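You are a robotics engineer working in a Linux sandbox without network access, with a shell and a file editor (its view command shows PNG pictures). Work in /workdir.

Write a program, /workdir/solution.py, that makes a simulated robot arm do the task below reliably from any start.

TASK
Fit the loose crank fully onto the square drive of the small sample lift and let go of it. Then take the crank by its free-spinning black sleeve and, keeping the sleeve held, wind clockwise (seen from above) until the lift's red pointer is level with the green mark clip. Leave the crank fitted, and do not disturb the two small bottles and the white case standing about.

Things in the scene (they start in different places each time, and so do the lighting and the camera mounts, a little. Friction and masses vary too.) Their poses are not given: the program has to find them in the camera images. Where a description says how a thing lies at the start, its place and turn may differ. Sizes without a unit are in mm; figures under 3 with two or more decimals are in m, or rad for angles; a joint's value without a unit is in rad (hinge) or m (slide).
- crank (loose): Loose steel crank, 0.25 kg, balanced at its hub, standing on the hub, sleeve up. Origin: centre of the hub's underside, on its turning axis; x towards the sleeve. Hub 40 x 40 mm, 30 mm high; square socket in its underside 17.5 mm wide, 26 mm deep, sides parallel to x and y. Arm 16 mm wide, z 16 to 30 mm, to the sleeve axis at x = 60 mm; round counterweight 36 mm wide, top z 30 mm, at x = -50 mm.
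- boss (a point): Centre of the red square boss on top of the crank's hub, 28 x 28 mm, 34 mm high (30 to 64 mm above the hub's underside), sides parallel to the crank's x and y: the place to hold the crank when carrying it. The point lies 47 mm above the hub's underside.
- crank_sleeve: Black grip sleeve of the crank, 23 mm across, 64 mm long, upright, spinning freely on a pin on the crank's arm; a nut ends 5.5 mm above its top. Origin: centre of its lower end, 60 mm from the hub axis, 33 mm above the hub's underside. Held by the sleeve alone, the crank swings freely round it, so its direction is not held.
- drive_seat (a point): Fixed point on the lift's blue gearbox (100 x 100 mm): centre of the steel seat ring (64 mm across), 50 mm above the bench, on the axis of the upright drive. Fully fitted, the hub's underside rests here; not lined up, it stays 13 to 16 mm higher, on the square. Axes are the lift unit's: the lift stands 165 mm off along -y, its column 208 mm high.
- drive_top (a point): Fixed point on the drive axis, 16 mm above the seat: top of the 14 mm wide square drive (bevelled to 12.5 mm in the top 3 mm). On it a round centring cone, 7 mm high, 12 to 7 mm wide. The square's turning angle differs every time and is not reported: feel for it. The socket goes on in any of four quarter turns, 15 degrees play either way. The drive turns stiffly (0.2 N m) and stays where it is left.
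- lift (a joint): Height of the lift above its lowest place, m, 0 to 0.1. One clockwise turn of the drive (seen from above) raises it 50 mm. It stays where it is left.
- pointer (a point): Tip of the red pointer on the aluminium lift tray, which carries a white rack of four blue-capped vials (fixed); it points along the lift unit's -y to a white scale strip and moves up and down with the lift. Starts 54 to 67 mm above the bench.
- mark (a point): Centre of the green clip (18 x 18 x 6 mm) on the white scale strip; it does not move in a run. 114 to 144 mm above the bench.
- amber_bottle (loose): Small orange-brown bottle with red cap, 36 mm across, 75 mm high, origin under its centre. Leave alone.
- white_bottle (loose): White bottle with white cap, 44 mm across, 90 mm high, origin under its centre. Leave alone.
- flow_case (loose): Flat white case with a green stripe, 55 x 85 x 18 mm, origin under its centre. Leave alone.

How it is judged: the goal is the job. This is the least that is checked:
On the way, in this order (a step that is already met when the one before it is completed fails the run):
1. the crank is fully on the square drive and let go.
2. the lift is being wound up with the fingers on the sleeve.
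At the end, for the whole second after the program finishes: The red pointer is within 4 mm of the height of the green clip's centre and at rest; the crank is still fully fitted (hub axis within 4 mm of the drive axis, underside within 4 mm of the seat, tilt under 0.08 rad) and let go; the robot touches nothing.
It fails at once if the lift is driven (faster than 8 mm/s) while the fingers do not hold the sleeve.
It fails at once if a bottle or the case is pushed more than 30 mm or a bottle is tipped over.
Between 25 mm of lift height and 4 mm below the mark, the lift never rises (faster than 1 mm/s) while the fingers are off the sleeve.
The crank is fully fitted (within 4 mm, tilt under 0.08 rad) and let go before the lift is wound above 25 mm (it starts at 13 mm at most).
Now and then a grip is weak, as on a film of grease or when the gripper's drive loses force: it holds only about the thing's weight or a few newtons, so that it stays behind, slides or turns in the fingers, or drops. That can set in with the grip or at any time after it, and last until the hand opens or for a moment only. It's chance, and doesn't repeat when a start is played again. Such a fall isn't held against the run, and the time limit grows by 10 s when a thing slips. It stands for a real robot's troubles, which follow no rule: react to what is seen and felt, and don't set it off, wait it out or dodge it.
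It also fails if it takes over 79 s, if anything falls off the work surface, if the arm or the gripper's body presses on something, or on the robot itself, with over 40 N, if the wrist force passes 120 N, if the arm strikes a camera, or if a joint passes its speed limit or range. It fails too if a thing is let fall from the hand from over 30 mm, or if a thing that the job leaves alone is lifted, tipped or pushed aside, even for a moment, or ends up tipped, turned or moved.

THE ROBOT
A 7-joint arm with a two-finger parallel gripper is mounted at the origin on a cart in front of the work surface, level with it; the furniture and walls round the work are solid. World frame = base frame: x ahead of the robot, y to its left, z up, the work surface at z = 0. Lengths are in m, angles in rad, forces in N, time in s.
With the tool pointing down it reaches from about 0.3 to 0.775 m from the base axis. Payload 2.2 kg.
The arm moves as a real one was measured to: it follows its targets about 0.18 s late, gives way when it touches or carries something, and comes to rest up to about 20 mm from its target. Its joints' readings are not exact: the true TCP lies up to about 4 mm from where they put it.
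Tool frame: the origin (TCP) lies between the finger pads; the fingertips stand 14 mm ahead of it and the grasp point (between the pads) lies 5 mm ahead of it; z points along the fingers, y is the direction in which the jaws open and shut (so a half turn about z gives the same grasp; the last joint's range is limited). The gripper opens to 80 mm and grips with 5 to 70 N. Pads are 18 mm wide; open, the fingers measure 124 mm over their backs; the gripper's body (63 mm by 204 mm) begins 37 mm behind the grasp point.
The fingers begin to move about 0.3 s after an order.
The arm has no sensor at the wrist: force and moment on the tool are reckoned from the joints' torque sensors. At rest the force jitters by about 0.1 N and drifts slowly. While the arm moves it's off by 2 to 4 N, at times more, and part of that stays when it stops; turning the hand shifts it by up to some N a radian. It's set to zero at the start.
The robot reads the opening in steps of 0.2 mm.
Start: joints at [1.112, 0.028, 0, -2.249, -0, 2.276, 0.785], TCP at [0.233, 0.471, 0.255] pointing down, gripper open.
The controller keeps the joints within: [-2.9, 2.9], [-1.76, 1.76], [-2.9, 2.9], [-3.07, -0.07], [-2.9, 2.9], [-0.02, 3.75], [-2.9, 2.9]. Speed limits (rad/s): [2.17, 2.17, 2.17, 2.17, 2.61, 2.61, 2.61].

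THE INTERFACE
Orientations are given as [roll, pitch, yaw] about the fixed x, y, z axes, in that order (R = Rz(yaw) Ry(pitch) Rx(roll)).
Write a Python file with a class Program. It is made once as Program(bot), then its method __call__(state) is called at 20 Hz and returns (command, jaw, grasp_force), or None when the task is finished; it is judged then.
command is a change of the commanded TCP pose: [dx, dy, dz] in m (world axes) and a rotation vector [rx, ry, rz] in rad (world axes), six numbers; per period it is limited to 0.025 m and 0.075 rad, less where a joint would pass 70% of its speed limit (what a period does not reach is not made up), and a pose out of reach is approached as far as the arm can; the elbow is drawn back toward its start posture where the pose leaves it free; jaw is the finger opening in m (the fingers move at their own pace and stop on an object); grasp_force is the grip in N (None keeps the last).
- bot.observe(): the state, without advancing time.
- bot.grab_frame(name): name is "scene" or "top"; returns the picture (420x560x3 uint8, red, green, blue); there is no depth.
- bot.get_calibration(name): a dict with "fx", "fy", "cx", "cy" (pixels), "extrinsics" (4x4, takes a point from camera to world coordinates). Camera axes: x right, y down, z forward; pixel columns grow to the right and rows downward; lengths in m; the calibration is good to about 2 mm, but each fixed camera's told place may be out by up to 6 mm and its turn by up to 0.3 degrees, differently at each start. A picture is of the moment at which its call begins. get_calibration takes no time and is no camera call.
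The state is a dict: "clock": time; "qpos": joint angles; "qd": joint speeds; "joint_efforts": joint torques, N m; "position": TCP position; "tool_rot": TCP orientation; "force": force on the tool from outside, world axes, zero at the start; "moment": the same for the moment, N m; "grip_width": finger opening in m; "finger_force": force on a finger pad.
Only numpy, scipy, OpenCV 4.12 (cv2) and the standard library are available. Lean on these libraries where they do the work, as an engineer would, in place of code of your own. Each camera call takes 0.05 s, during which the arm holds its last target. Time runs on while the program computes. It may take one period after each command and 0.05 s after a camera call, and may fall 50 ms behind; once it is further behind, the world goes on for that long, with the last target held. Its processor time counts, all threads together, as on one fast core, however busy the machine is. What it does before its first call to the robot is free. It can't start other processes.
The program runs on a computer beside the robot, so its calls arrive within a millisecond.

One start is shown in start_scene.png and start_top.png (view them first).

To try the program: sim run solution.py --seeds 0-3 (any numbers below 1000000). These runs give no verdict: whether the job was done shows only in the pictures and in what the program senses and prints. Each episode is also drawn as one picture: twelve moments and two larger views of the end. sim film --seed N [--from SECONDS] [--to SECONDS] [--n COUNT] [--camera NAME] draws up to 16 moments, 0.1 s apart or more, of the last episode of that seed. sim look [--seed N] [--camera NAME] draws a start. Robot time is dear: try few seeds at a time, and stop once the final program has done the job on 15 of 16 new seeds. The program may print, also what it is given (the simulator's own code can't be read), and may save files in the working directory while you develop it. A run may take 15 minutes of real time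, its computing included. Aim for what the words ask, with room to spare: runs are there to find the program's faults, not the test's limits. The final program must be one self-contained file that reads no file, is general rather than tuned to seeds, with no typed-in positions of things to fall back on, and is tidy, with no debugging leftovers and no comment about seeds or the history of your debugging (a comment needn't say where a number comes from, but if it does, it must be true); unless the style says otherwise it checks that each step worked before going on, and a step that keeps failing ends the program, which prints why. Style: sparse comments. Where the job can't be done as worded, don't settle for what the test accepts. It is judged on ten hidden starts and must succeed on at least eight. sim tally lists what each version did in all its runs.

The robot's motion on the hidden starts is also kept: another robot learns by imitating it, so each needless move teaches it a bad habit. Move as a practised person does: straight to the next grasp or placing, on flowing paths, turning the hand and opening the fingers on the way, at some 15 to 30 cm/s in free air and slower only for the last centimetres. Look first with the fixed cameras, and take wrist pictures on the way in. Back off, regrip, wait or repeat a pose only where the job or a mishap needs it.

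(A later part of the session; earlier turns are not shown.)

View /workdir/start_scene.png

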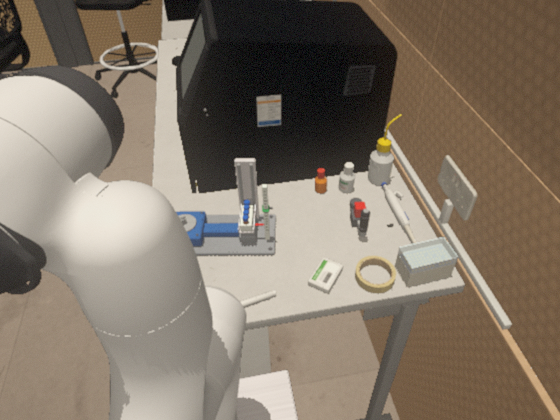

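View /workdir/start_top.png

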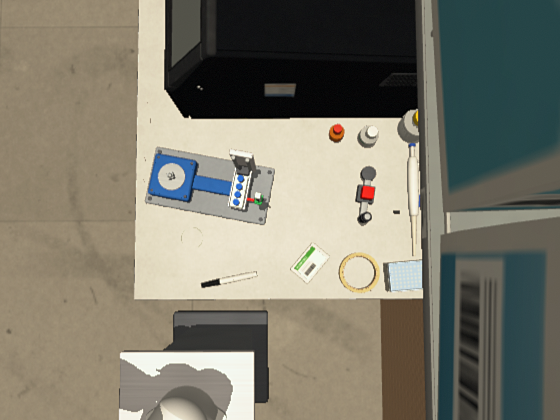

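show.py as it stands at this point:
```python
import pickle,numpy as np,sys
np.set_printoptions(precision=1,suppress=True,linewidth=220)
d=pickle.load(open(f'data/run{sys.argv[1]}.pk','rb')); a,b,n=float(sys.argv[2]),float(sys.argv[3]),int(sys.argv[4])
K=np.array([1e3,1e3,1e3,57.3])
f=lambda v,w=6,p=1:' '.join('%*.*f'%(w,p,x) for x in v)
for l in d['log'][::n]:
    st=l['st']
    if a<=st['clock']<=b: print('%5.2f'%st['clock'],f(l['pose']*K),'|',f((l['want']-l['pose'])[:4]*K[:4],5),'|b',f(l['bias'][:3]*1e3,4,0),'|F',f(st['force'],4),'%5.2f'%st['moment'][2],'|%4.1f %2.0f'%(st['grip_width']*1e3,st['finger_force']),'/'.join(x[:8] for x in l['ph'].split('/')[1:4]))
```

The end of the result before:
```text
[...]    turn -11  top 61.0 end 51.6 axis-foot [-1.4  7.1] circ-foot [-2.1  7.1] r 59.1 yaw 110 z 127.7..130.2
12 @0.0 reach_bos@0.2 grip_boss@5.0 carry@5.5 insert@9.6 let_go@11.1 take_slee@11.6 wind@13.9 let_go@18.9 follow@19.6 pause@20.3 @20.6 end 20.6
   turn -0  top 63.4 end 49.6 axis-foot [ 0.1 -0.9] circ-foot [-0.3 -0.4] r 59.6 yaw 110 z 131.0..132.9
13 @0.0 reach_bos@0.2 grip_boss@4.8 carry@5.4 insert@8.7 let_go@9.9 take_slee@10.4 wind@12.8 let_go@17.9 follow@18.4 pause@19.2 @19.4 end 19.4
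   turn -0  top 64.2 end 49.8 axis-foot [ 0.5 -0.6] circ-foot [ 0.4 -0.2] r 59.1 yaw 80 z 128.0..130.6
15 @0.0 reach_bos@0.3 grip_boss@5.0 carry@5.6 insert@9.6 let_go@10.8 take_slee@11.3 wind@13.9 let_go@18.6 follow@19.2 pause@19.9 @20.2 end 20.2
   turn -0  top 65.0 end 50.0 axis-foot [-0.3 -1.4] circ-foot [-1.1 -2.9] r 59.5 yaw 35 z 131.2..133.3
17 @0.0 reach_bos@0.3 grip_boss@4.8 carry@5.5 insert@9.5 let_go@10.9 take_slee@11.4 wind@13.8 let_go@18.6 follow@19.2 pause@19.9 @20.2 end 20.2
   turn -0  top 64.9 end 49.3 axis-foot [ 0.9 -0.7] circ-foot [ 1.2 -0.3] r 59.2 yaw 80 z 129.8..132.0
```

```bash
cd /workdir; python3 show.py 6 9.4 13.8 2; echo; python3 show.py 3 5 8.3 3; python3 show.py 3 10.6 25.8 3; echo; python3 show.py 10 9.3 13.3 3;  python3 show.py 8 8 10.8 3
```

```text
 9.50  514.4   -5.7  139.2   53.0 |   6.3  -0.7  -5.1  -0.2 |b    6   -2    2 |F -0.1 -3.5 -2.5 -0.34 |27.7 50 fit_cran/carry/follow
 9.60  518.7   -4.8  138.0   52.9 |   2.0  -1.6  -7.5  -0.1 |b    7   -2    2 |F  0.3 -2.6 -1.5 -0.16 |27.7 50 fit_cran/carry/follow
 9.70  520.8   -5.6  136.2   52.8 |  -0.2  -0.8  -9.2   0.0 |b    7   -2    2 |F  0.2 -2.1 -1.1 -0.12 |27.7 50 fit_cran/carry/follow
 9.80  521.4   -6.9  133.6   52.7 |  -0.7   0.5 -10.0   0.1 |b    7   -2    2 |F  0.5 -1.9 -0.9 -0.06 |27.7 50 fit_cran/insert
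 9.90  520.6   -7.6  130.0   52.7 |   0.1   1.2  -9.9   0.1 |b    7   -2    2 |F  0.4 -1.4 -1.0  0.01 |27.7 50 fit_cran/insert
10.00  519.8   -7.4  125.6   52.7 |   0.8   1.0  -9.1   0.1 |b    7   -2    2 |F  0.2 -0.1 -1.4  0.05 |27.7 50 fit_cran/insert
10.10  519.5   -6.7  121.0   52.8 |   1.1   0.3  -8.1   0.0 |b    7   -2    2 |F -0.6  0.7 -0.3 -0.05 |27.7 50 fit_cran/insert
10.20  519.6   -6.1  116.8   52.8 |   1.1  -0.3  -7.5   0.0 |b    7   -2    2 |F -0.2  0.0  0.4 -0.03 |27.7 50 fit_cran/insert
10.30  519.8   -5.9  113.0   52.8 |   0.9  -0.5  -7.3   0.0 |b    7   -2    2 |F -0.1 -0.0  0.1 -0.02 |27.7 50 fit_cran/insert
10.40  520.0   -6.1  109.6   52.8 |   0.7  -0.3  -7.0   0.0 |b    8   -2    2 |F -1.8 -0.2  2.9 -0.22 |27.7 50 fit_cran/insert
10.50  520.7   -6.4  107.3   52.8 |  -0.0  -0.0  -7.1   0.0 |b    8   -2    2 |F -2.5  0.7  5.4 -0.13 |27.7 50 fit_cran/insert
10.60  520.7   -6.3  106.9   52.8 |  -0.0  -0.1  -8.6  -0.0 |b    8   -2    2 |F -2.7  0.2  4.7 -0.15 |27.7 50 fit_cran/insert
10.70  520.7   -6.2  106.8   52.9 |  -0.0  -0.2  -9.8  -0.1 |b    8   -2    2 |F -3.5  0.3  5.9 -0.20 |27.7 50 fit_cran/insert
10.80  520.7   -6.2  106.7   52.9 |   0.5   0.2 -10.5  -3.2 |b    8   -2    2 |F -4.1  0.3  6.8 -0.22 |27.7 50 fit_cran/insert
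10.90  520.7   -6.2  106.7   52.3 |   0.2   1.1 -11.1  -5.8 |b    8   -2    2 |F -4.7  0.4  6.5 -0.27 |27.7 50 fit_cran/insert
11.00  520.8   -6.1  106.6   50.0 |  -0.9   1.5 -11.5  -6.6 |b    8   -2    2 |F -4.8 -0.3  7.4 -0.22 |27.7 50 fit_cran/insert
11.10  520.8   -5.9  106.5   47.2 |  -2.4   0.8 -11.3  -7.0 |b    8   -2    2 |F -5.7 -1.2  8.8 -0.27 |27.7 50 fit_cran/insert
11.20  520.8   -5.8  106.5   44.2 |  -2.5  -0.1 -10.3  -7.2 |b    8   -2    2 |F -4.5 -1.1 10.2  0.05 |27.7 50 fit_cran/insert
11.30  520.8   -5.8  106.5   41.2 |  -2.2  -2.8  -9.2  -0.9 |b    8   -2    2 |F -4.5 -1.2 10.3  0.04 |27.7 50 fit_cran/insert
11.40  520.8   -5.7  106.5   39.6 |  -0.5  -3.6  -8.5   3.7 |b    8   -2    2 |F -4.3 -1.5  9.4 -0.00 |27.7 50 fit_cran/insert
11.50  520.8   -5.8  106.5   40.4 |   1.4  -3.1  -8.0   6.1 |b    8   -2    2 |F -4.2 -0.3  9.5 -0.02 |27.7 50 fit_cran/insert
11.60  520.9   -5.8  106.5   42.7 |   2.6  -1.6  -8.0   7.0 |b    8   -2    2 |F -4.2 -0.4  8.8 -0.00 |27.7 50 fit_cran/insert
11.70  520.9   -5.7  106.6   45.6 |   2.6   0.2  -8.0   7.3 |b    8   -2    2 |F -4.7 -1.3  8.9 -0.10 |27.7 50 fit_cran/insert
11.80  520.9   -5.6  106.6   48.5 |   1.4   1.7  -8.1   7.4 |b    8   -2    2 |F -4.2 -2.1  7.5 -0.08 |27.7 50 fit_cran/insert
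11.90  520.9   -5.4  106.6   51.6 |  -0.5   2.0  -9.4   7.5 |b    8   -2    2 |F -4.6 -2.2  5.3 -0.24 |27.7 50 fit_cran/insert
12.00  521.0   -5.3  106.6   54.8 |  -2.3   1.2 -11.4   7.5 |b    8   -2    2 |F -4.7 -1.5  4.0 -0.26 |27.7 50 fit_cran/insert
12.10  520.8   -5.3  106.3   57.9 |  -2.2   0.3 -12.9   7.5 |b    8   -2    2 |F -3.9 -1.8  4.0 -0.40 |27.7 50 fit_cran/insert
12.20  520.6   -5.6  104.0   61.1 |   0.1   0.2   1.6  -1.6 |b    8   -2    2 |F -2.8 -1.8  0.8 -0.43 |27.7 50 fit_cran/feel_sea/let_go
12.30  520.7   -5.8  101.4   62.5 |  -0.1   0.4   4.2  -3.0 |b    8   -2    2 |F -3.8 -0.4 -0.1 -0.33 |27.7 50 fit_cran/feel_sea/let_go
12.40  520.7   -5.8  101.4   61.6 |  -0.1   0.4   4.2  -2.1 |b    8   -2    2 |F -4.2 -0.9  0.4 -0.38 |27.7 50 fit_cran/feel_sea/let_go
12.50  521.0   -5.8  101.6   61.1 |  -0.3   0.4   4.0  -1.6 |b    8   -2    2 |F -1.7 -1.8  2.5 -0.39 |29.5  0 fit_cran/feel_sea/let_go
12.60  521.6   -5.9  102.1   60.9 |  -0.9   0.5  -0.1  -1.4 |b    7   -2    2 |F -2.3 -2.4  2.3 -0.31 |30.9  0 fit_cran/feel_sea/until
12.70  521.6   -6.1  102.0   60.4 |  -0.9   0.8  -3.6  -0.9 |b    7   -2    2 |F -2.6 -2.4  2.0 -0.31 |31.1  1 fit_cran/feel_sea/until
12.80  521.5   -6.3  101.8   59.7 |  -0.8   0.9  -7.0  -0.2 |b    7   -2    2 |F -2.6 -2.4  3.2 -0.22 |31.1  1 fit_cran/feel_sea/until
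12.90  521.3   -6.2  100.7   59.4 |  -0.6   0.8  -9.5   0.1 |b    7   -1    2 |F -2.3 -1.4  3.1 -0.15 |31.1  1 fit_cran/feel_sea/until
13.00  521.2   -6.0   98.2   59.4 |  -0.5   0.6 -10.6   0.1 |b    7   -1    2 |F -2.6 -1.0  3.9 -0.13 |31.1  1 fit_cran/feel_sea/until
13.10  521.1   -5.7   94.8   59.5 |  -0.4   0.4 -10.8   0.0 |b    7   -1    2 |F -2.3 -1.4  2.8 -0.21 |31.1  1 fit_cran/feel_sea/until
13.20  521.2   -5.5   91.1   59.5 |  -0.5   0.1 -10.7   0.0 |b    7   -1    2 |F -1.3 -0.9  2.3 -0.07 |31.1  1 fit_cran/feel_sea/until
13.30  521.5   -5.3   88.4   59.5 |  -0.8  -0.1 -11.0   0.0 |b    6   -1    2 |F -6.4 -1.7  7.2 -0.08 |31.1  3 fit_cran/feel_sea/until
13.40  521.5   -5.3   88.3   59.5 |  -0.8  -0.1 -12.9   0.0 |b    6   -1    2 |F -5.5 -1.7  8.8 -0.07 |31.1  5 fit_cran/feel_sea/until
13.50  521.5   -5.3   88.3   59.5 |  -0.8  -0.1 -14.3   0.0 |b    6   -1    2 |F -5.9 -1.6  9.8 -0.09 |31.1  6 fit_cran/feel_sea/until
13.60  521.4   -5.3   88.3   59.5 |  -0.8  -0.1 -15.1   0.0 |b    6   -1    2 |F -5.9 -1.7 10.7 -0.10 |31.1  6 fit_cran/feel_sea/until
13.70  521.4   -5.3   88.3   59.5 |   0.0  -0.0   0.0  -0.0 |b    6   -1    2 |F -5.8 -1.7 11.2 -0.10 |31.1  6 until
13.80  521.5   -5.3   88.5   59.5 |  -0.1  -0.0  -0.2   0.0 |b    6   -1    2 |F -3.8 -2.2  4.0 -0.13 |31.1  3 until

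 5.10  450.2 -311.3   45.6  -30.2 |   0.5  -0.6   1.4  -0.4 |b    4   -4   -1 |F -3.7 -1.8  6.3 -0.03 |27.7 50 fit_cran/grip_bos/close_on
 5.25  450.5 -311.7   45.6  -30.5 |   0.1  -0.2   2.0  -0.1 |b    4   -4   -1 |F -2.9 -1.3  1.5 -0.12 |27.7 50 fit_cran/carry/follow
 5.40  450.6 -312.1   45.7  -30.4 |  -0.0   0.2   2.9  -0.1 |b    4   -4   -0 |F -2.2 -1.9 -1.7 -0.11 |27.9 13 fit_cran/carry/follow
 5.55  450.7 -312.1   45.7  -30.3 |  -0.0   0.2   1.3  -0.3 |b    4   -4    1 |F -2.3 -1.9 -0.4 -0.12 |27.9 13 fit_cran/carry/follow
 5.70  450.6 -312.3   45.8  -30.3 |   0.0   0.0   0.0   0.0 |b    4   -4    2 |F -1.6 -1.6 -1.3 -0.10 |27.9 13 recover_/let_go/until
 5.85  450.7 -312.3   45.8  -30.1 |  -0.1   0.0  -0.0  -0.1 |b    4   -4    2 |F -1.8 -1.8 -0.1 -0.10 |27.9 13 recover_/let_go/until
 6.00  451.0 -312.4   45.7  -30.2 |  -0.4   0.1   0.1  -0.1 |b    4   -4    2 |F -1.7 -1.7 -0.1 -0.10 |27.9 13 recover_/let_go/until
 6.15  451.2 -312.2   45.5  -30.3 |  -0.6  -0.1   0.3   0.0 |b    4   -4    2 |F -1.3 -1.6 -0.8 -0.08 |38.8  0 recover_/let_go/until
 6.30  450.9 -312.5   45.3  -30.0 |  -0.4   0.2   1.0  -0.3 |b    4   -4    2 |F -0.8 -1.9 -0.3 -0.08 |47.4  0 fit_cran/reach_bo/follow
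 6.45  450.6 -312.9   45.1  -30.2 |  -0.1   0.7   6.5  -0.1 |b    3   -3    3 |F -0.8 -1.7 -0.2 -0.07 |47.9  0 fit_cran/reach_bo/follow
 6.60  451.1 -313.1   46.2  -30.4 |  -0.8   1.3  17.1   0.1 |b    3   -3    3 |F -0.8 -1.2 -0.7 -0.06 |47.9  0 fit_cran/reach_bo/follow
 6.75  453.5 -313.9   52.8  -30.3 |  -3.3   2.3  15.9   0.0 |b    3   -3    4 |F -0.9 -1.6 -1.3 -0.08 |47.9  0 fit_cran/reach_bo/follow
 6.90  455.2 -314.2   62.2  -30.1 |  -5.0   2.7   0.1  -0.2 |b    1   -2    6 |F -1.5 -2.0 -1.9 -0.10 |47.9  0 fit_cran/reach_bo/follow
 7.05  454.3 -313.7   64.4  -30.2 |  -4.1   2.2 -11.4  -0.0 |b    0   -2    7 |F -0.7 -3.6 -1.5 -0.14 |47.9  0 fit_cran/reach_bo/follow
 7.20  449.4 -311.1   60.3  -30.3 |   0.8  -0.4 -12.3   0.0 |b    0   -1    6 |F -0.0 -3.8 -0.4 -0.11 |47.9  0 fit_cran/reach_bo/follow
 7.35  448.8 -310.9   56.6  -30.2 |   1.4  -0.6  -9.6  -0.1 |b    1   -2    4 |F -0.7 -3.9 -0.6 -0.13 |47.9  0 fit_cran/reach_bo/follow
 7.50  449.5 -310.5   53.1  -30.3 |   0.7  -0.9  -6.1   0.0 |b    1   -2    2 |F -1.1 -4.1 -0.9 -0.18 |47.9  0 fit_cran/reach_bo/arrive
 7.65  449.2 -309.7   49.6  -30.2 |   1.0  -1.8  -2.6  -0.1 |b    1   -2    1 |F -0.1 -4.2 -0.5 -0.14 |47.9  0 fit_cran/grip_bos/close_on
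 7.80  448.1 -309.8   47.9  -30.1 |   2.1  -1.7  -0.9  -0.2 |b    1   -2    1 |F -0.0 -3.7 -0.9 -0.11 |47.9  0 fit_cran/grip_bos/close_on
 7.95  447.8 -310.1   47.9  -30.3 |   2.4  -1.4  -0.9   0.0 |b    1   -2    1 |F  0.2 -3.6 -0.9 -0.11 |45.9  0 fit_cran/grip_bos/close_on
 8.10  447.9 -309.9   47.8  -30.2 |   2.3  -1.6  -0.8  -0.0 |b    1   -2    1 |F  0.1 -3.7 -0.9 -0.11 |32.2  0 fit_cran/grip_bos/close_on
 8.25  447.9 -309.9   47.7  -30.1 |   2.3  -1.6  -0.6  -0.2 |b    2   -3    1 |F -0.7 -3.0  2.5 -0.13 |27.7 50 fit_cran/carry/follow
10.75  558.8   -3.7  141.7  -30.3 |   9.3   0.7  -3.7   0.0 |b    7   -3    1 |F -0.2 -3.8 -5.2 -0.17 |27.7 50 fit_cran/carry/follow
10.90  566.7   -3.1  138.2  -30.4 |   1.4   0.1  -5.5   0.1 |b    8   -3    2 |F -1.4 -3.1 -3.5 -0.15 |27.7 50 fit_cran/carry/follow
11.05  569.7   -4.0  135.0  -30.4 |  -1.6   1.0  -7.5   0.1 |b    8   -2    2 |F -1.0 -3.1 -3.2 -0.13 |27.7 50 fit_cran/insert
11.20  568.4   -4.0  130.3  -30.4 |  -0.3   1.1  -8.2   0.1 |b    7   -2    2 |F  0.2 -3.1 -3.0 -0.09 |27.7 50 fit_cran/insert
11.35  567.3   -3.3  123.7  -30.3 |   0.8   0.3  -7.0   0.1 |b    8   -2    2 |F -0.5 -3.1 -4.2 -0.10 |27.7 50 fit_cran/insert
11.50  567.5   -2.9  117.2  -30.3 |   0.6  -0.1  -5.9   0.0 |b    8   -2    2 |F -1.3 -2.9 -4.7 -0.12 |27.7 50 fit_cran/insert
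11.65  568.2   -3.0  113.4  -30.3 |  -0.1  -0.0  -4.5   0.0 |b    8   -2    2 |F -4.1 -2.4  3.0 -0.10 |27.7 50 fit_cran/insert
11.80  568.3   -2.9  113.4  -30.3 |  -0.2  -0.1  -7.0  -0.0 |b    8   -2    2 |F -4.9 -2.6  2.6 -0.12 |27.7 50 fit_cran/insert
11.95  568.3   -2.8  113.4  -30.2 |  -0.2  -0.2  -9.2  -0.1 |b    8   -2    2 |F -5.2 -2.4  3.1 -0.11 |27.7 50 fit_cran/insert
12.10  568.4   -2.8  113.4  -30.3 |   0.3   0.7 -10.9  -4.8 |b    8   -2    2 |F -6.0 -1.9  3.6 -0.06 |27.7 50 fit_cran/insert
12.25  568.5   -2.5  113.4  -33.2 |  -1.2   1.4 -11.8  -6.6 |b    8   -2    2 |F -6.2 -2.5  5.0 -0.09 |27.7 50 fit_cran/insert
12.40  568.8   -1.6  113.4  -37.5 |  -3.6  -0.8 -12.3  -6.9 |b    8   -2    2 |F -5.8 -3.4  5.0 -0.14 |27.7 50 fit_cran/insert
12.55  569.2   -1.1  113.4  -42.2 |  -3.1  -4.1 -13.6  -7.0 |b    8   -2    2 |F -6.5 -1.6  4.6 -0.13 |27.7 50 fit_cran/insert
12.70  569.1   -1.5  113.3  -46.9 |  -0.3  -4.4 -14.5  -7.1 |b    8   -2    2 |F -6.8 -1.7  4.7 -0.14 |27.7 50 fit_cran/insert
12.85  569.1   -1.6  113.3  -51.6 |   1.8  -2.4 -14.9  -7.1 |b    8   -2    2 |F -7.0 -0.9  5.4 -0.13 |27.7 50 fit_cran/insert
13.00  569.1   -1.3  113.3  -56.3 |   1.4   0.1 -16.1  -7.1 |b    8   -2    2 |F -5.5 -2.0  3.6 -0.13 |27.7 50 fit_cran/insert
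13.15  569.5   -0.8  113.3  -61.1 |  -1.6   0.8 -17.5  -7.0 |b    8   -2    2 |F -5.0 -2.7  4.2 -0.14 |27.7 50 fit_cran/insert
13.30  570.7   -0.0  113.4  -65.8 |  -5.2  -1.5 -19.2  -7.0 |b    8   -2    2 |F -5.0 -2.7  3.1 -0.15 |27.7 50 fit_cran/insert
13.45  571.4    0.0  113.3  -70.5 |  -6.0  -4.4 -20.5  -7.0 |b    8   -2    2 |F -4.8 -2.1  5.7 -0.14 |27.7 50 fit_cran/insert
13.60  571.6   -0.4  113.3  -75.2 |  -3.8  -5.6 -20.4  -7.1 |b    8   -2    2 |F -3.1 -0.7  4.8 -0.07 |27.7 50 fit_cran/insert
13.75  571.6   -0.8  113.3  -79.9 |  -1.2  -4.1 -20.0  -7.1 |b    8   -2    2 |F -4.1 -0.6  6.7 -0.12 |27.7 50 fit_cran/insert
13.90  571.8   -1.0  113.3  -84.7 |  -0.8  -1.1 -19.2  -7.1 |b    8   -2    2 |F -4.6 -0.7  6.4 -0.10 |27.7 50 fit_cran/insert
14.05  572.1   -0.9  113.4  -89.4 |  -3.2   0.8 -19.1  -7.1 |b    8   -2    2 |F -4.2 -1.3  5.4 -0.11 |27.7 50 fit_cran/insert
14.20  572.1   -1.0  113.4  -94.0 |  -6.0   0.2 -20.0   2.2 |b    8   -2    2 |F -4.0 -1.6  4.9 -0.16 |27.7 50 fit_cran/insert
14.35  572.2   -0.9  113.4  -93.5 |  -7.1  -2.5 -20.6   6.5 |b    8   -2    2 |F -4.2 -1.4  4.9 -0.12 |27.7 50 fit_cran/insert
14.50  572.3   -0.5  113.4  -89.8 |  -5.5  -5.2 -20.6   7.5 |b    8   -2    2 |F -5.0 -1.3  6.8 -0.13 |27.7 50 fit_cran/insert
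14.65  572.3   -0.4  113.2  -85.2 |  -2.7  -5.2 -17.7   7.6 |b    8   -2    2 |F -8.7 -0.8 10.7 -0.22 |27.7 50 fit_cran/insert
14.80  572.4   -0.1  113.4  -80.5 |  -1.3  -3.0 -15.5   7.6 |b    8   -2    2 |F -9.5 -1.3  8.1 -0.20 |27.7 50 fit_cran/insert
14.95  572.3    0.3  113.4  -75.8 |  -2.5  -0.9 -14.1   7.7 |b    8   -2    2 |F -9.3 -2.2  7.4 -0.18 |27.7 50 fit_cran/insert
15.10  572.3    0.7  113.4  -71.1 |  -5.2  -0.9 -13.0   7.7 |b    8   -2    2 |F -10.5 -4.5  7.2 -0.22 |27.7 50 fit_cran/insert
15.25  572.0    1.0  113.5  -66.4 |  -6.8  -3.3 -11.7   7.7 |b    8   -2    2 |F -8.1 -3.8  7.4 -0.19 |27.7 50 fit_cran/insert
15.40  571.7    1.0  113.5  -61.6 |  -5.7  -6.0 -11.3   7.7 |b    8   -2    2 |F -6.6 -3.1  6.2 -0.15 |27.7 50 fit_cran/insert
15.55  571.6    0.9  113.5  -56.9 |  -2.9  -6.8 -10.8   7.7 |b    8   -2    2 |F -6.8 -2.5  6.8 -0.16 |27.7 50 fit_cran/insert
15.70  571.3    1.0  113.4  -52.1 |  -0.4  -5.1  -9.2   7.6 |b    8   -2    2 |F -4.3 -1.8  7.6 -0.09 |27.7 50 fit_cran/insert
15.85  571.2    1.3  113.5  -47.4 |  -0.6  -2.5  -8.5   7.6 |b    8   -2    2 |F -3.8 -3.0  6.4 -0.08 |27.7 50 fit_cran/insert
16.00  571.1    1.6  113.6  -42.7 |  -3.0  -1.5  -8.0   7.7 |b    8   -2    2 |F -5.1 -4.2  6.2 -0.12 |27.7 50 fit_cran/insert
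16.15  570.8    1.7  113.6  -38.0 |  -5.3  -3.1  -8.5   7.7 |b    8   -2    2 |F -6.4 -4.6  5.0 -0.19 |27.7 50 fit_cran/insert
16.30  570.4    1.7  113.6  -33.3 |  -5.0  -5.9  -8.7   7.7 |b    8   -2    2 |F -5.2 -3.1  6.0 -0.17 |27.7 50 fit_cran/insert
16.45  570.2    1.5  113.6  -28.5 |  -2.6  -7.5  -8.2   7.7 |b    8   -2    2 |F -6.7 -2.2  6.6 -0.19 |27.7 50 fit_cran/insert
16.60  569.9    1.4  113.5  -23.8 |   0.5  -6.4  -8.7   7.6 |b    8   -2    2 |F -6.1 -0.8  4.4 -0.15 |27.7 50 fit_cran/insert
16.75  569.7    1.4  113.6  -19.0 |   0.0   0.0   0.0   0.0 |b    8   -2    2 |F -7.2 -2.1  3.6 -0.19 |27.7 50 fit_cran/feel_sea/let_go
16.90  569.5    1.7  113.7  -16.1 |   0.2  -0.3  -0.1  -2.9 |b    8   -2    2 |F -6.4 -4.1  1.2 -0.15 |27.7 50 fit_cran/feel_sea/let_go
17.05  569.5    1.6  113.6  -17.5 |   0.2  -0.1  -0.1  -1.5 |b    8   -2    2 |F -5.8 -2.6  1.7 -0.15 |27.7 50 fit_cran/feel_sea/let_go
17.20  570.3    0.6  114.2  -18.0 |  -0.6   0.8  -4.2  -1.0 |b    8   -2    2 |F -1.5 -2.0 -2.3 -0.20 |30.9  0 fit_cran/feel_sea/until
17.35  570.9   -0.7  114.0  -18.7 |  -1.2   2.1  -9.2  -0.3 |b    7   -1    2 |F -1.9 -1.2  0.6 -0.05 |31.1  1 fit_cran/feel_sea/until
17.50  571.4   -0.3  112.9  -19.2 |  -1.7   1.7 -11.2   0.2 |b    7   -1    2 |F -3.2 -2.3  3.5 -0.08 |31.1  3 fit_cran/feel_sea/until
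17.65  571.3   -0.2  112.3  -19.2 |  -1.6   1.6 -12.4   0.1 |b    6   -0    2 |F -2.8 -2.8  4.5 -0.08 |31.1  3 fit_cran/feel_sea/until
17.80  570.7    0.1  110.7  -19.1 |  -1.0   1.3 -12.5   0.1 |b    6    0    2 |F -2.1 -2.7  4.3 -0.06 |31.1  3 fit_cran/feel_sea/until
17.95  569.3    1.0  106.9  -19.1 |   0.5   0.5 -11.2   0.1 |b    6    1    2 |F -1.8 -3.2  4.2 -0.04 |31.1  3 fit_cran/feel_sea/until
18.10  569.5    0.6  105.2  -19.2 |   0.2   0.8 -10.2   0.2 |b    6    1    2 |F -3.7 -3.1  6.3 -0.04 |31.1  4 fit_cran/feel_sea/until
18.25  569.6    0.6  105.2  -19.3 |  -1.5  -3.6   2.0   0.3 |b    6    1    2 |F -3.5 -3.8  6.9 -0.04 |31.1  4 fit_cran/feel_sea/close_on
18.40  569.8    0.1  105.7  -19.4 |  -1.7  -3.1   1.5   0.4 |b    6    1    2 |F -0.6 -2.8  0.1 -0.07 |31.1  3 fit_cran/feel_sea/close_on
18.55  569.8    0.0  105.7  -19.4 |  -1.7  -3.0   1.5   0.4 |b    5    1    2 |F -0.9 -3.2 -0.2 -0.09 |31.1  3 fit_cran/feel_sea/close_on
18.70  569.8   -0.5  105.7  -19.2 |  -1.7  -2.5  -2.1   0.2 |b    5   -0    2 |F -1.8 -1.4  1.3 -0.08 |29.5 48 fit_cran/insert
18.85  569.8   -0.9  105.6  -19.1 |  -1.7  -2.1  -7.4   0.1 |b    4   -1    2 |F -1.4 -0.8  1.9 -0.04 |29.5 48 fit_cran/insert
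19.00  569.6   -1.3  105.5  -19.1 |  -1.5  -1.7 -12.1   0.0 |b    4   -2    2 |F -1.8 -0.6  4.6 -0.02 |29.5 48 fit_cran/insert
19.15  569.5   -1.3  105.3  -19.1 |  -1.4  -1.7 -14.8   0.1 |b    3   -2    2 |F -2.7 -0.7  7.6 -0.02 |29.5 48 fit_cran/insert
19.30  569.5   -1.4  105.3  -19.2 |  -0.9  -0.8 -15.4  -4.6 |b    3   -2    2 |F -3.9 -0.5 10.0 -0.01 |29.5 48 fit_cran/insert
19.45  569.5   -1.7  105.3  -21.5 |  -2.2   0.6 -14.2  -7.0 |b    3   -2    2 |F -6.1 -1.2 11.9  0.06 |29.5 49 fit_cran/insert
19.60  569.4   -1.8  105.4  -25.8 |  -4.3  -0.7 -14.5  -7.4 |b    3   -2    2 |F -5.5 -2.7  9.2  0.01 |29.5 48 fit_cran/insert
19.75  569.2   -1.6  105.4  -30.4 |  -3.1  -3.6 -14.6  -7.5 |b    3   -2    2 |F -4.7 -1.7 10.9  0.13 |29.5 49 fit_cran/insert
19.90  569.2   -1.7  105.4  -34.9 |  -0.3  -4.2 -13.7  -7.8 |b    3   -2    2 |F -3.9  0.1 12.2  0.29 |29.7 49 fit_cran/insert
20.05  569.2   -1.7  105.4  -39.5 |   1.8  -2.3 -12.3  -7.9 |b    3   -2    2 |F -5.0  0.8 11.7  0.25 |29.7 49 fit_cran/insert
20.20  569.2   -1.6  105.5  -44.2 |   1.3   0.4 -12.9  -7.9 |b    3   -2    2 |F -4.8 -1.6  9.2  0.18 |29.7 49 fit_cran/insert
20.35  569.2   -1.4  105.5  -49.0 |  -1.3   1.4 -15.8  -7.8 |b    3   -2    2 |F -5.7 -2.0  5.6  0.11 |29.7 49 fit_cran/insert
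20.50  569.2   -1.3  105.4  -53.8 |  -3.7  -0.2 -18.6  -7.8 |b    3   -2    2 |F -4.2 -2.1  6.6  0.17 |29.7 49 fit_cran/insert
20.65  569.2   -1.4  105.3  -58.5 |  -3.8  -2.9 -18.8  -7.8 |b    3   -2    2 |F -4.7 -1.8 10.9  0.18 |29.7 49 fit_cran/insert
20.80  569.3   -1.6  105.4  -63.2 |  -1.5  -4.4 -19.7  -7.9 |b    3   -2    2 |F -4.5 -1.2  7.7  0.15 |29.7 49 fit_cran/insert
20.95  569.3   -1.7  105.4  -67.8 |   1.1  -3.2 -21.0  -7.9 |b    3   -2    2 |F -3.1 -0.6  9.0  0.20 |29.5 49 fit_cran/insert
21.10  569.4   -1.6  105.4  -72.6 |   1.6  -0.5 -21.9  -7.9 |b    3   -2    2 |F -3.8 -1.6  9.2  0.18 |29.5 49 fit_cran/insert
21.25  569.5   -1.5  105.4  -77.4 |  -0.6   1.4 -21.8  -7.8 |b    3   -2    2 |F -4.9 -3.3 10.6  0.17 |29.7 49 fit_cran/insert
21.40  569.6   -1.4  105.4  -81.9 |  -3.5   0.6 -22.2   1.5 |b    3   -2    2 |F -3.8 -4.7  9.1  0.13 |29.5 49 fit_cran/insert
21.55  569.7   -1.2  105.3  -81.6 |  -4.5  -2.2 -22.6   5.8 |b    3   -2    2 |F -4.2 -4.0 10.2  0.06 |29.5 48 fit_cran/insert
21.70  569.4   -0.5  105.0  -78.0 |  -2.6  -5.2 -22.2   7.0 |b    3   -2    2 |F -3.8 -3.7 10.1 -0.02 |29.5 48 fit_cran/insert
21.85  569.4   -0.3  104.8  -73.6 |   0.2  -5.2 -19.6   7.3 |b    3   -2    2 |F -3.7 -1.4 15.7 -0.06 |29.5 48 fit_cran/insert
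22.00  570.0   -0.3  104.9  -68.9 |   1.1  -2.8 -17.7   7.4 |b    3   -2    2 |F -4.7 -2.0 11.3 -0.09 |29.5 48 fit_cran/insert
22.15  570.3   -0.3  105.0  -64.3 |  -0.4  -0.3 -18.7   7.4 |b    3   -2    2 |F -3.1 -3.2  8.3 -0.11 |29.5 48 fit_cran/insert
22.30  570.4    0.0  104.9  -59.6 |  -3.4  -0.2 -19.9   7.5 |b    3   -2    2 |F -2.5 -2.8  8.4 -0.09 |29.5 47 fit_cran/insert
22.45  570.3    0.4  104.8  -55.0 |  -5.1  -2.7 -18.3   7.6 |b    3   -2    2 |F -8.3 -2.4 14.5 -0.20 |29.5 48 fit_cran/insert
22.60  569.5   -0.0  104.9  -50.3 |  -3.6  -5.1 -16.5   7.7 |b    3   -2    2 |F -6.2 -2.4 12.3 -0.18 |29.5 48 fit_cran/insert
22.75  569.4   -0.7  105.1  -45.6 |  -0.7  -5.2 -15.0   7.6 |b    3   -2    2 |F -7.6 -1.3 13.5 -0.19 |29.5 48 fit_cran/insert
22.90  569.1   -1.0  105.1  -40.9 |   1.8  -3.1 -13.4   7.7 |b    3   -2    2 |F -7.2 -0.5 12.2 -0.24 |29.5 47 fit_cran/insert
23.05  569.0   -0.9  105.2  -36.4 |   1.6  -0.4 -12.4   7.9 |b    3   -2    2 |F -5.4 -1.9 10.9 -0.24 |29.5 47 fit_cran/insert
23.20  568.9   -0.8  105.2  -31.7 |  -0.9   0.9 -13.3   8.0 |b    3   -2    2 |F -5.4 -1.4  8.6 -0.22 |29.5 47 fit_cran/insert
23.35  568.7   -0.8  105.2  -27.0 |  -3.2  -0.6 -14.3   8.0 |b    3   -2    2 |F -3.9 -2.7  9.1 -0.25 |29.5 47 fit_cran/insert
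23.50  568.5   -1.0  105.1  -22.3 |  -3.1  -3.3 -15.5   8.0 |b    3   -2    2 |F -3.2 -1.8  8.6 -0.25 |29.5 47 fit_cran/insert
23.65  568.4   -1.2  105.1  -17.5 |  -0.7  -4.7 -17.2   8.0 |b    3   -2    2 |F -2.6 -0.4  7.2 -0.25 |29.5 47 fit_cran/insert
23.80  568.4   -1.4  105.1  -12.8 |   2.0  -3.6 -19.0   8.0 |b    3   -2    2 |F -4.7  0.4  8.6 -0.26 |29.5 47 fit_cran/insert
23.95  568.4   -1.4  105.1   -8.1 |   0.0   0.0   0.0   0.0 |b    3   -2    2 |F -5.6  0.3 10.3 -0.26 |29.5 47 fit_cran/feel_sea/let_go
24.10  568.3   -1.4  105.3   -5.1 |   0.0  -0.0  -0.2  -3.0 |b    3   -2    2 |F -2.6 -1.2  2.3 -0.18 |29.5 47 fit_cran/feel_sea/let_go
24.25  568.3   -1.4  105.4   -6.4 |   0.0  -0.0  -0.2  -1.7 |b    3   -2    2 |F -2.9 -1.0  2.9 -0.12 |29.5 47 fit_cran/feel_sea/let_go
24.40  568.3   -1.7  105.3   -6.8 |   0.1   0.4  -5.6  -1.3 |b    3   -2    2 |F -0.1 -0.8 -1.1 -0.03 |30.9  0 fit_cran/feel_sea/until
24.55  567.9   -3.5  104.1   -7.7 |   0.5   2.1  -9.7  -0.4 |b    3   -2    2 |F  0.2 -1.4 -0.8 -0.06 |31.1  0 fit_cran/feel_sea/until
24.70  567.9   -3.4  100.5   -8.0 |   0.4   2.0 -11.6  -0.1 |b    4   -1    2 |F -0.1 -2.2  0.1 -0.09 |31.1  0 fit_cran/feel_sea/until
24.85  567.5   -2.5   94.7   -8.0 |   0.8   1.1 -11.2  -0.1 |b    4   -1    2 |F -0.4 -2.4 -0.9 -0.09 |31.1  0 fit_cran/feel_sea/until
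25.00  567.1   -2.0   88.9   -8.0 |   1.3   0.6 -10.8  -0.1 |b    4   -0    2 |F -0.3 -1.7 -0.7 -0.06 |31.1  0 fit_cran/feel_sea/until
25.15  568.3   -2.1   88.5   -8.0 |   0.1   0.7 -14.8  -0.0 |b    4   -0    2 |F -2.9 -1.1  5.2 -0.07 |31.1  3 fit_cran/feel_sea/until
25.30  568.3   -2.1   88.4   -8.1 |   0.1   0.7 -18.6   0.0 |b    4    0    2 |F -3.4 -1.1  7.2 -0.07 |31.1  4 fit_cran/feel_sea/until
25.45  568.3   -2.1   88.4   -8.2 |   0.1   0.7 -20.8   0.1 |b    4    0    2 |F -3.7 -1.3  9.2 -0.08 |31.1  5 fit_cran/feel_sea/until
25.60  568.2   -2.1   88.3   -8.2 |   0.0   0.0   0.0   0.0 |b    4    0    2 |F -3.6 -1.6 10.4 -0.08 |31.1  6 until
25.75  568.4   -2.0   88.7   -8.4 |  -0.2  -0.1  -0.4   0.2 |b    4    1    2 |F -1.0 -1.4  0.0 -0.05 |31.1  0 until

 9.35  505.3   37.1  136.7   93.3 |  24.0  10.0   3.2  -0.5 |b    4   -1    2 |F -1.0 -2.6 -6.4 -0.54 |27.7 50 fit_cran/carry/follow
 9.55  523.1   46.2  136.5   93.4 |   6.5   1.1  -2.0  -0.6 |b    7   -0    3 |F -1.4 -1.6 -5.9 -0.50 |27.7 50 fit_cran/carry/follow
 9.70  528.9   47.2  136.2   93.2 |   0.7   0.0  -7.0  -0.4 |b    7   -0    4 |F -2.2 -0.9 -4.9 -0.42 |27.7 50 fit_cran/carry/follow
 9.85  530.6   47.4  133.8   93.1 |  -1.0  -0.1  -9.6  -0.2 |b    7   -0    3 |F -2.2 -0.8 -3.4 -0.41 |27.7 50 fit_cran/insert
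10.00  528.9   47.3  128.1   93.0 |   0.7  -0.0  -9.2  -0.2 |b    7   -0    3 |F -2.0 -1.1 -2.3 -0.35 |27.7 50 fit_cran/insert
10.15  528.2   47.3  121.1   93.0 |   1.4  -0.0  -7.6  -0.2 |b    8   -0    3 |F -2.2 -1.1 -2.8 -0.37 |27.7 50 fit_cran/insert
10.30  528.5   47.3  114.7   93.0 |   1.1  -0.1  -6.7  -0.2 |b    8   -0    3 |F -1.6 -0.6 -2.2 -0.23 |27.7 50 fit_cran/insert
10.45  529.3   47.4  110.7   92.9 |   0.3  -0.2  -6.6  -0.1 |b    8   -0    3 |F -3.0  0.5  0.9 -0.23 |27.7 50 fit_cran/insert
10.60  530.1   47.5  110.5   92.9 |  -0.5  -0.3 -10.1  -0.1 |b    8   -0    3 |F -3.4  0.5  1.3 -0.26 |27.7 50 fit_cran/insert
10.75  530.7   47.8  109.9   92.9 |  -1.1  -0.5 -11.8  -0.1 |b    8   -1    3 |F -4.0  0.7  3.5 -0.29 |27.7 50 fit_cran/insert
10.90  530.7   48.5  109.3   92.8 |  -0.5  -0.4 -12.2  -4.7 |b    8   -1    3 |F -4.4  0.3  4.3 -0.39 |27.7 50 fit_cran/insert
11.05  530.9   48.9  108.8   89.9 |  -2.1   0.1 -12.8  -6.5 |b    8   -1    3 |F -5.0 -0.2  4.0 -0.52 |27.7 50 fit_cran/insert
11.20  530.7   49.2  107.5   85.6 |  -3.4  -0.7 -13.4  -5.3 |b    8   -1    3 |F -3.2 -0.3  2.0 -0.24 |27.7 50 fit_cran/insert
11.35  530.9   49.1  106.5   81.9 |  -1.9  -0.3 -13.6  -4.8 |b    8   -1    3 |F -4.2 -0.1  4.3 -0.34 |27.7 50 fit_cran/insert
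11.50  531.0   49.3  106.3   79.2 |  -1.1  -0.2 -14.2  -6.9 |b    8   -1    3 |F -3.5 -0.6  5.3 -0.32 |27.7 50 fit_cran/insert
11.65  531.3   49.5  106.1   74.7 |  -0.7  -0.3 -14.4  -4.0 |b    8   -1    3 |F -2.8  0.2  5.4 -0.25 |27.7 50 fit_cran/insert
11.80  531.6   50.0  105.8   71.6 |  -0.6  -0.5 -14.9   3.9 |b    8   -1    3 |F -2.6 -0.2  4.2 -0.31 |27.7 50 fit_cran/insert
11.95  531.7   50.7  105.5   73.3 |  -0.3  -0.7 -15.0   6.9 |b    8   -1    3 |F -3.4  0.0  4.6 -0.44 |27.7 50 fit_cran/insert
12.10  531.5   52.1  104.9   77.4 |  -0.1  -1.3 -15.3   7.6 |b    8   -1    3 |F -1.8 -0.4  5.0 -0.22 |27.7 50 fit_cran/insert
12.25  531.2   54.2  103.8   82.0 |   0.2  -2.0 -14.7   7.6 |b    8   -1    3 |F -2.1 -1.5  4.8 -0.41 |27.7 50 fit_cran/insert
12.40  530.6   55.4  102.7   86.8 |   0.5  -1.7 -14.1   7.6 |b    8   -1    3 |F -3.9 -3.6  5.8 -0.46 |27.7 50 fit_cran/insert
12.55  530.1   55.2  101.5   91.5 |   0.6  -0.8 -12.1   7.6 |b    8   -1    3 |F -7.0 -2.8  6.7 -0.39 |27.7 50 fit_cran/insert
12.70  529.3   55.1  101.0   96.2 |   0.8  -0.3 -12.0   7.7 |b    8   -1    3 |F -4.5 -3.4  3.8 -0.25 |27.7 50 fit_cran/insert
12.85  528.5   54.7   99.0  101.0 |   1.0   0.1 -11.2   4.5 |b    8   -1    3 |F -0.9 -3.5  3.9 -0.34 |27.7 50 fit_cran/insert
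13.00  528.2   54.4   97.1  103.6 |   0.6   0.3 -10.1   1.8 |b    8   -1    3 |F -1.9 -3.2  5.3 -0.32 |27.7 50 fit_cran/insert
13.15  528.2   54.3   96.8  103.9 |   0.0   0.0   0.0   0.0 |b    8   -1    3 |F -2.1 -3.1  4.7 -0.27 |27.7 50 until
13.30  528.2   54.3   96.9  104.0 |  -0.0   0.1  -0.0  -0.0 |b    8   -1    3 |F -2.3 -2.5  4.3 -0.31 |27.7 50 until
 8.05  541.3  -23.7  138.3   -8.0 |   3.5  -0.6  -5.5  -0.1 |b    7   -2    2 |F -2.6  7.1 -1.1 -0.25 |27.7 49 fit_cran/carry/follow
 8.20  545.6  -24.0  134.7   -8.1 |  -0.9  -0.3  -7.1  -0.0 |b    7   -3    2 |F -2.7  6.1 -0.9 -0.22 |27.7 49 fit_cran/carry/follow
 8.35  545.8  -24.1  130.9   -8.1 |  -1.1  -0.2  -8.4  -0.0 |b    7   -3    2 |F -1.9  6.7 -1.1 -0.34 |27.7 49 fit_cran/insert
 8.50  544.3  -24.4  125.2   -8.1 |   0.5   0.1  -8.1  -0.0 |b    7   -3    2 |F -1.9  7.6 -0.9 -0.39 |27.7 49 fit_cran/insert
 8.65  544.0  -24.8  118.6   -8.1 |   0.7   0.6  -7.0  -0.0 |b    7   -3    2 |F -2.0  6.9 -0.5 -0.33 |27.7 49 fit_cran/insert
 8.80  544.3  -25.1  112.6   -8.1 |   0.5   0.8  -6.3   0.0 |b    7   -2    2 |F -2.1  7.8 -0.3 -0.38 |27.7 49 fit_cran/insert
 8.95  544.7  -24.2  107.8   -8.1 |   0.0  -0.1  -5.9  -0.0 |b    7   -2    2 |F -3.4  8.3  4.6 -0.45 |27.7 49 fit_cran/insert
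 9.10  544.7  -24.2  106.1   -8.1 |   0.1  -0.1  -8.7  -0.0 |b    7   -2    2 |F -2.3  8.4  1.8 -0.44 |27.7 49 fit_cran/insert
 9.25  544.8  -24.1  104.1   -8.1 |  -0.0  -0.1 -10.4  -0.0 |b    7   -2    2 |F -3.9  8.4  3.6 -0.38 |27.7 49 fit_cran/insert
 9.40  544.8  -24.1  102.9   -8.1 |  -0.0  -0.0 -11.5  -0.0 |b    7   -2    2 |F -4.6  8.7  5.3 -0.37 |27.7 49 fit_cran/insert
 9.55  544.8  -24.1  102.1   -8.1 |  -0.0  -0.0 -12.7  -1.6 |b    7   -2    2 |F -5.5  9.3  5.4 -0.36 |27.7 49 fit_cran/insert
 9.70  544.8  -24.1  101.4   -8.5 |  -0.0  -0.0 -13.2  -5.9 |b    7   -2    2 |F -5.7  9.7  6.9 -0.25 |27.7 49 fit_cran/insert
 9.85  544.8  -23.9  100.9  -12.0 |  -0.0  -0.1 -13.3  -7.2 |b    7   -2    2 |F -5.3  9.8  7.4 -0.20 |27.7 49 fit_cran/insert
10.00  544.8  -23.6  100.9  -16.3 |  -0.0  -0.2 -14.2  -1.3 |b    7   -2    2 |F -5.1 10.2  6.1 -0.16 |27.7 49 fit_cran/insert
10.15  544.9  -23.5  100.9  -17.7 |  -0.1  -0.2 -14.6   4.9 |b    7   -2    2 |F -7.0  9.2  7.8 -0.17 |27.7 49 fit_cran/insert
10.30  544.9  -23.5  100.5  -15.0 |   0.0  -0.1 -15.0   6.9 |b    7   -2    2 |F -5.8  8.5  6.2 -0.26 |27.7 49 fit_cran/insert
10.45  544.7  -23.4   98.4  -10.6 |   0.1  -0.1 -15.4   4.1 |b    7   -2    2 |F -4.8  7.4  3.6 -0.27 |27.7 49 fit_cran/insert
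10.60  544.6  -23.7   95.3   -8.2 |   0.1   0.1 -12.2   1.7 |b    7   -2    2 |F -9.0  7.9 12.2 -0.38 |27.7 50 fit_cran/insert
10.75  544.7  -23.7   95.4   -8.1 |  -0.1  -0.0  -0.2  -0.1 |b    7   -2    2 |F -7.2  8.0  6.0 -0.36 |27.7 50 until
```

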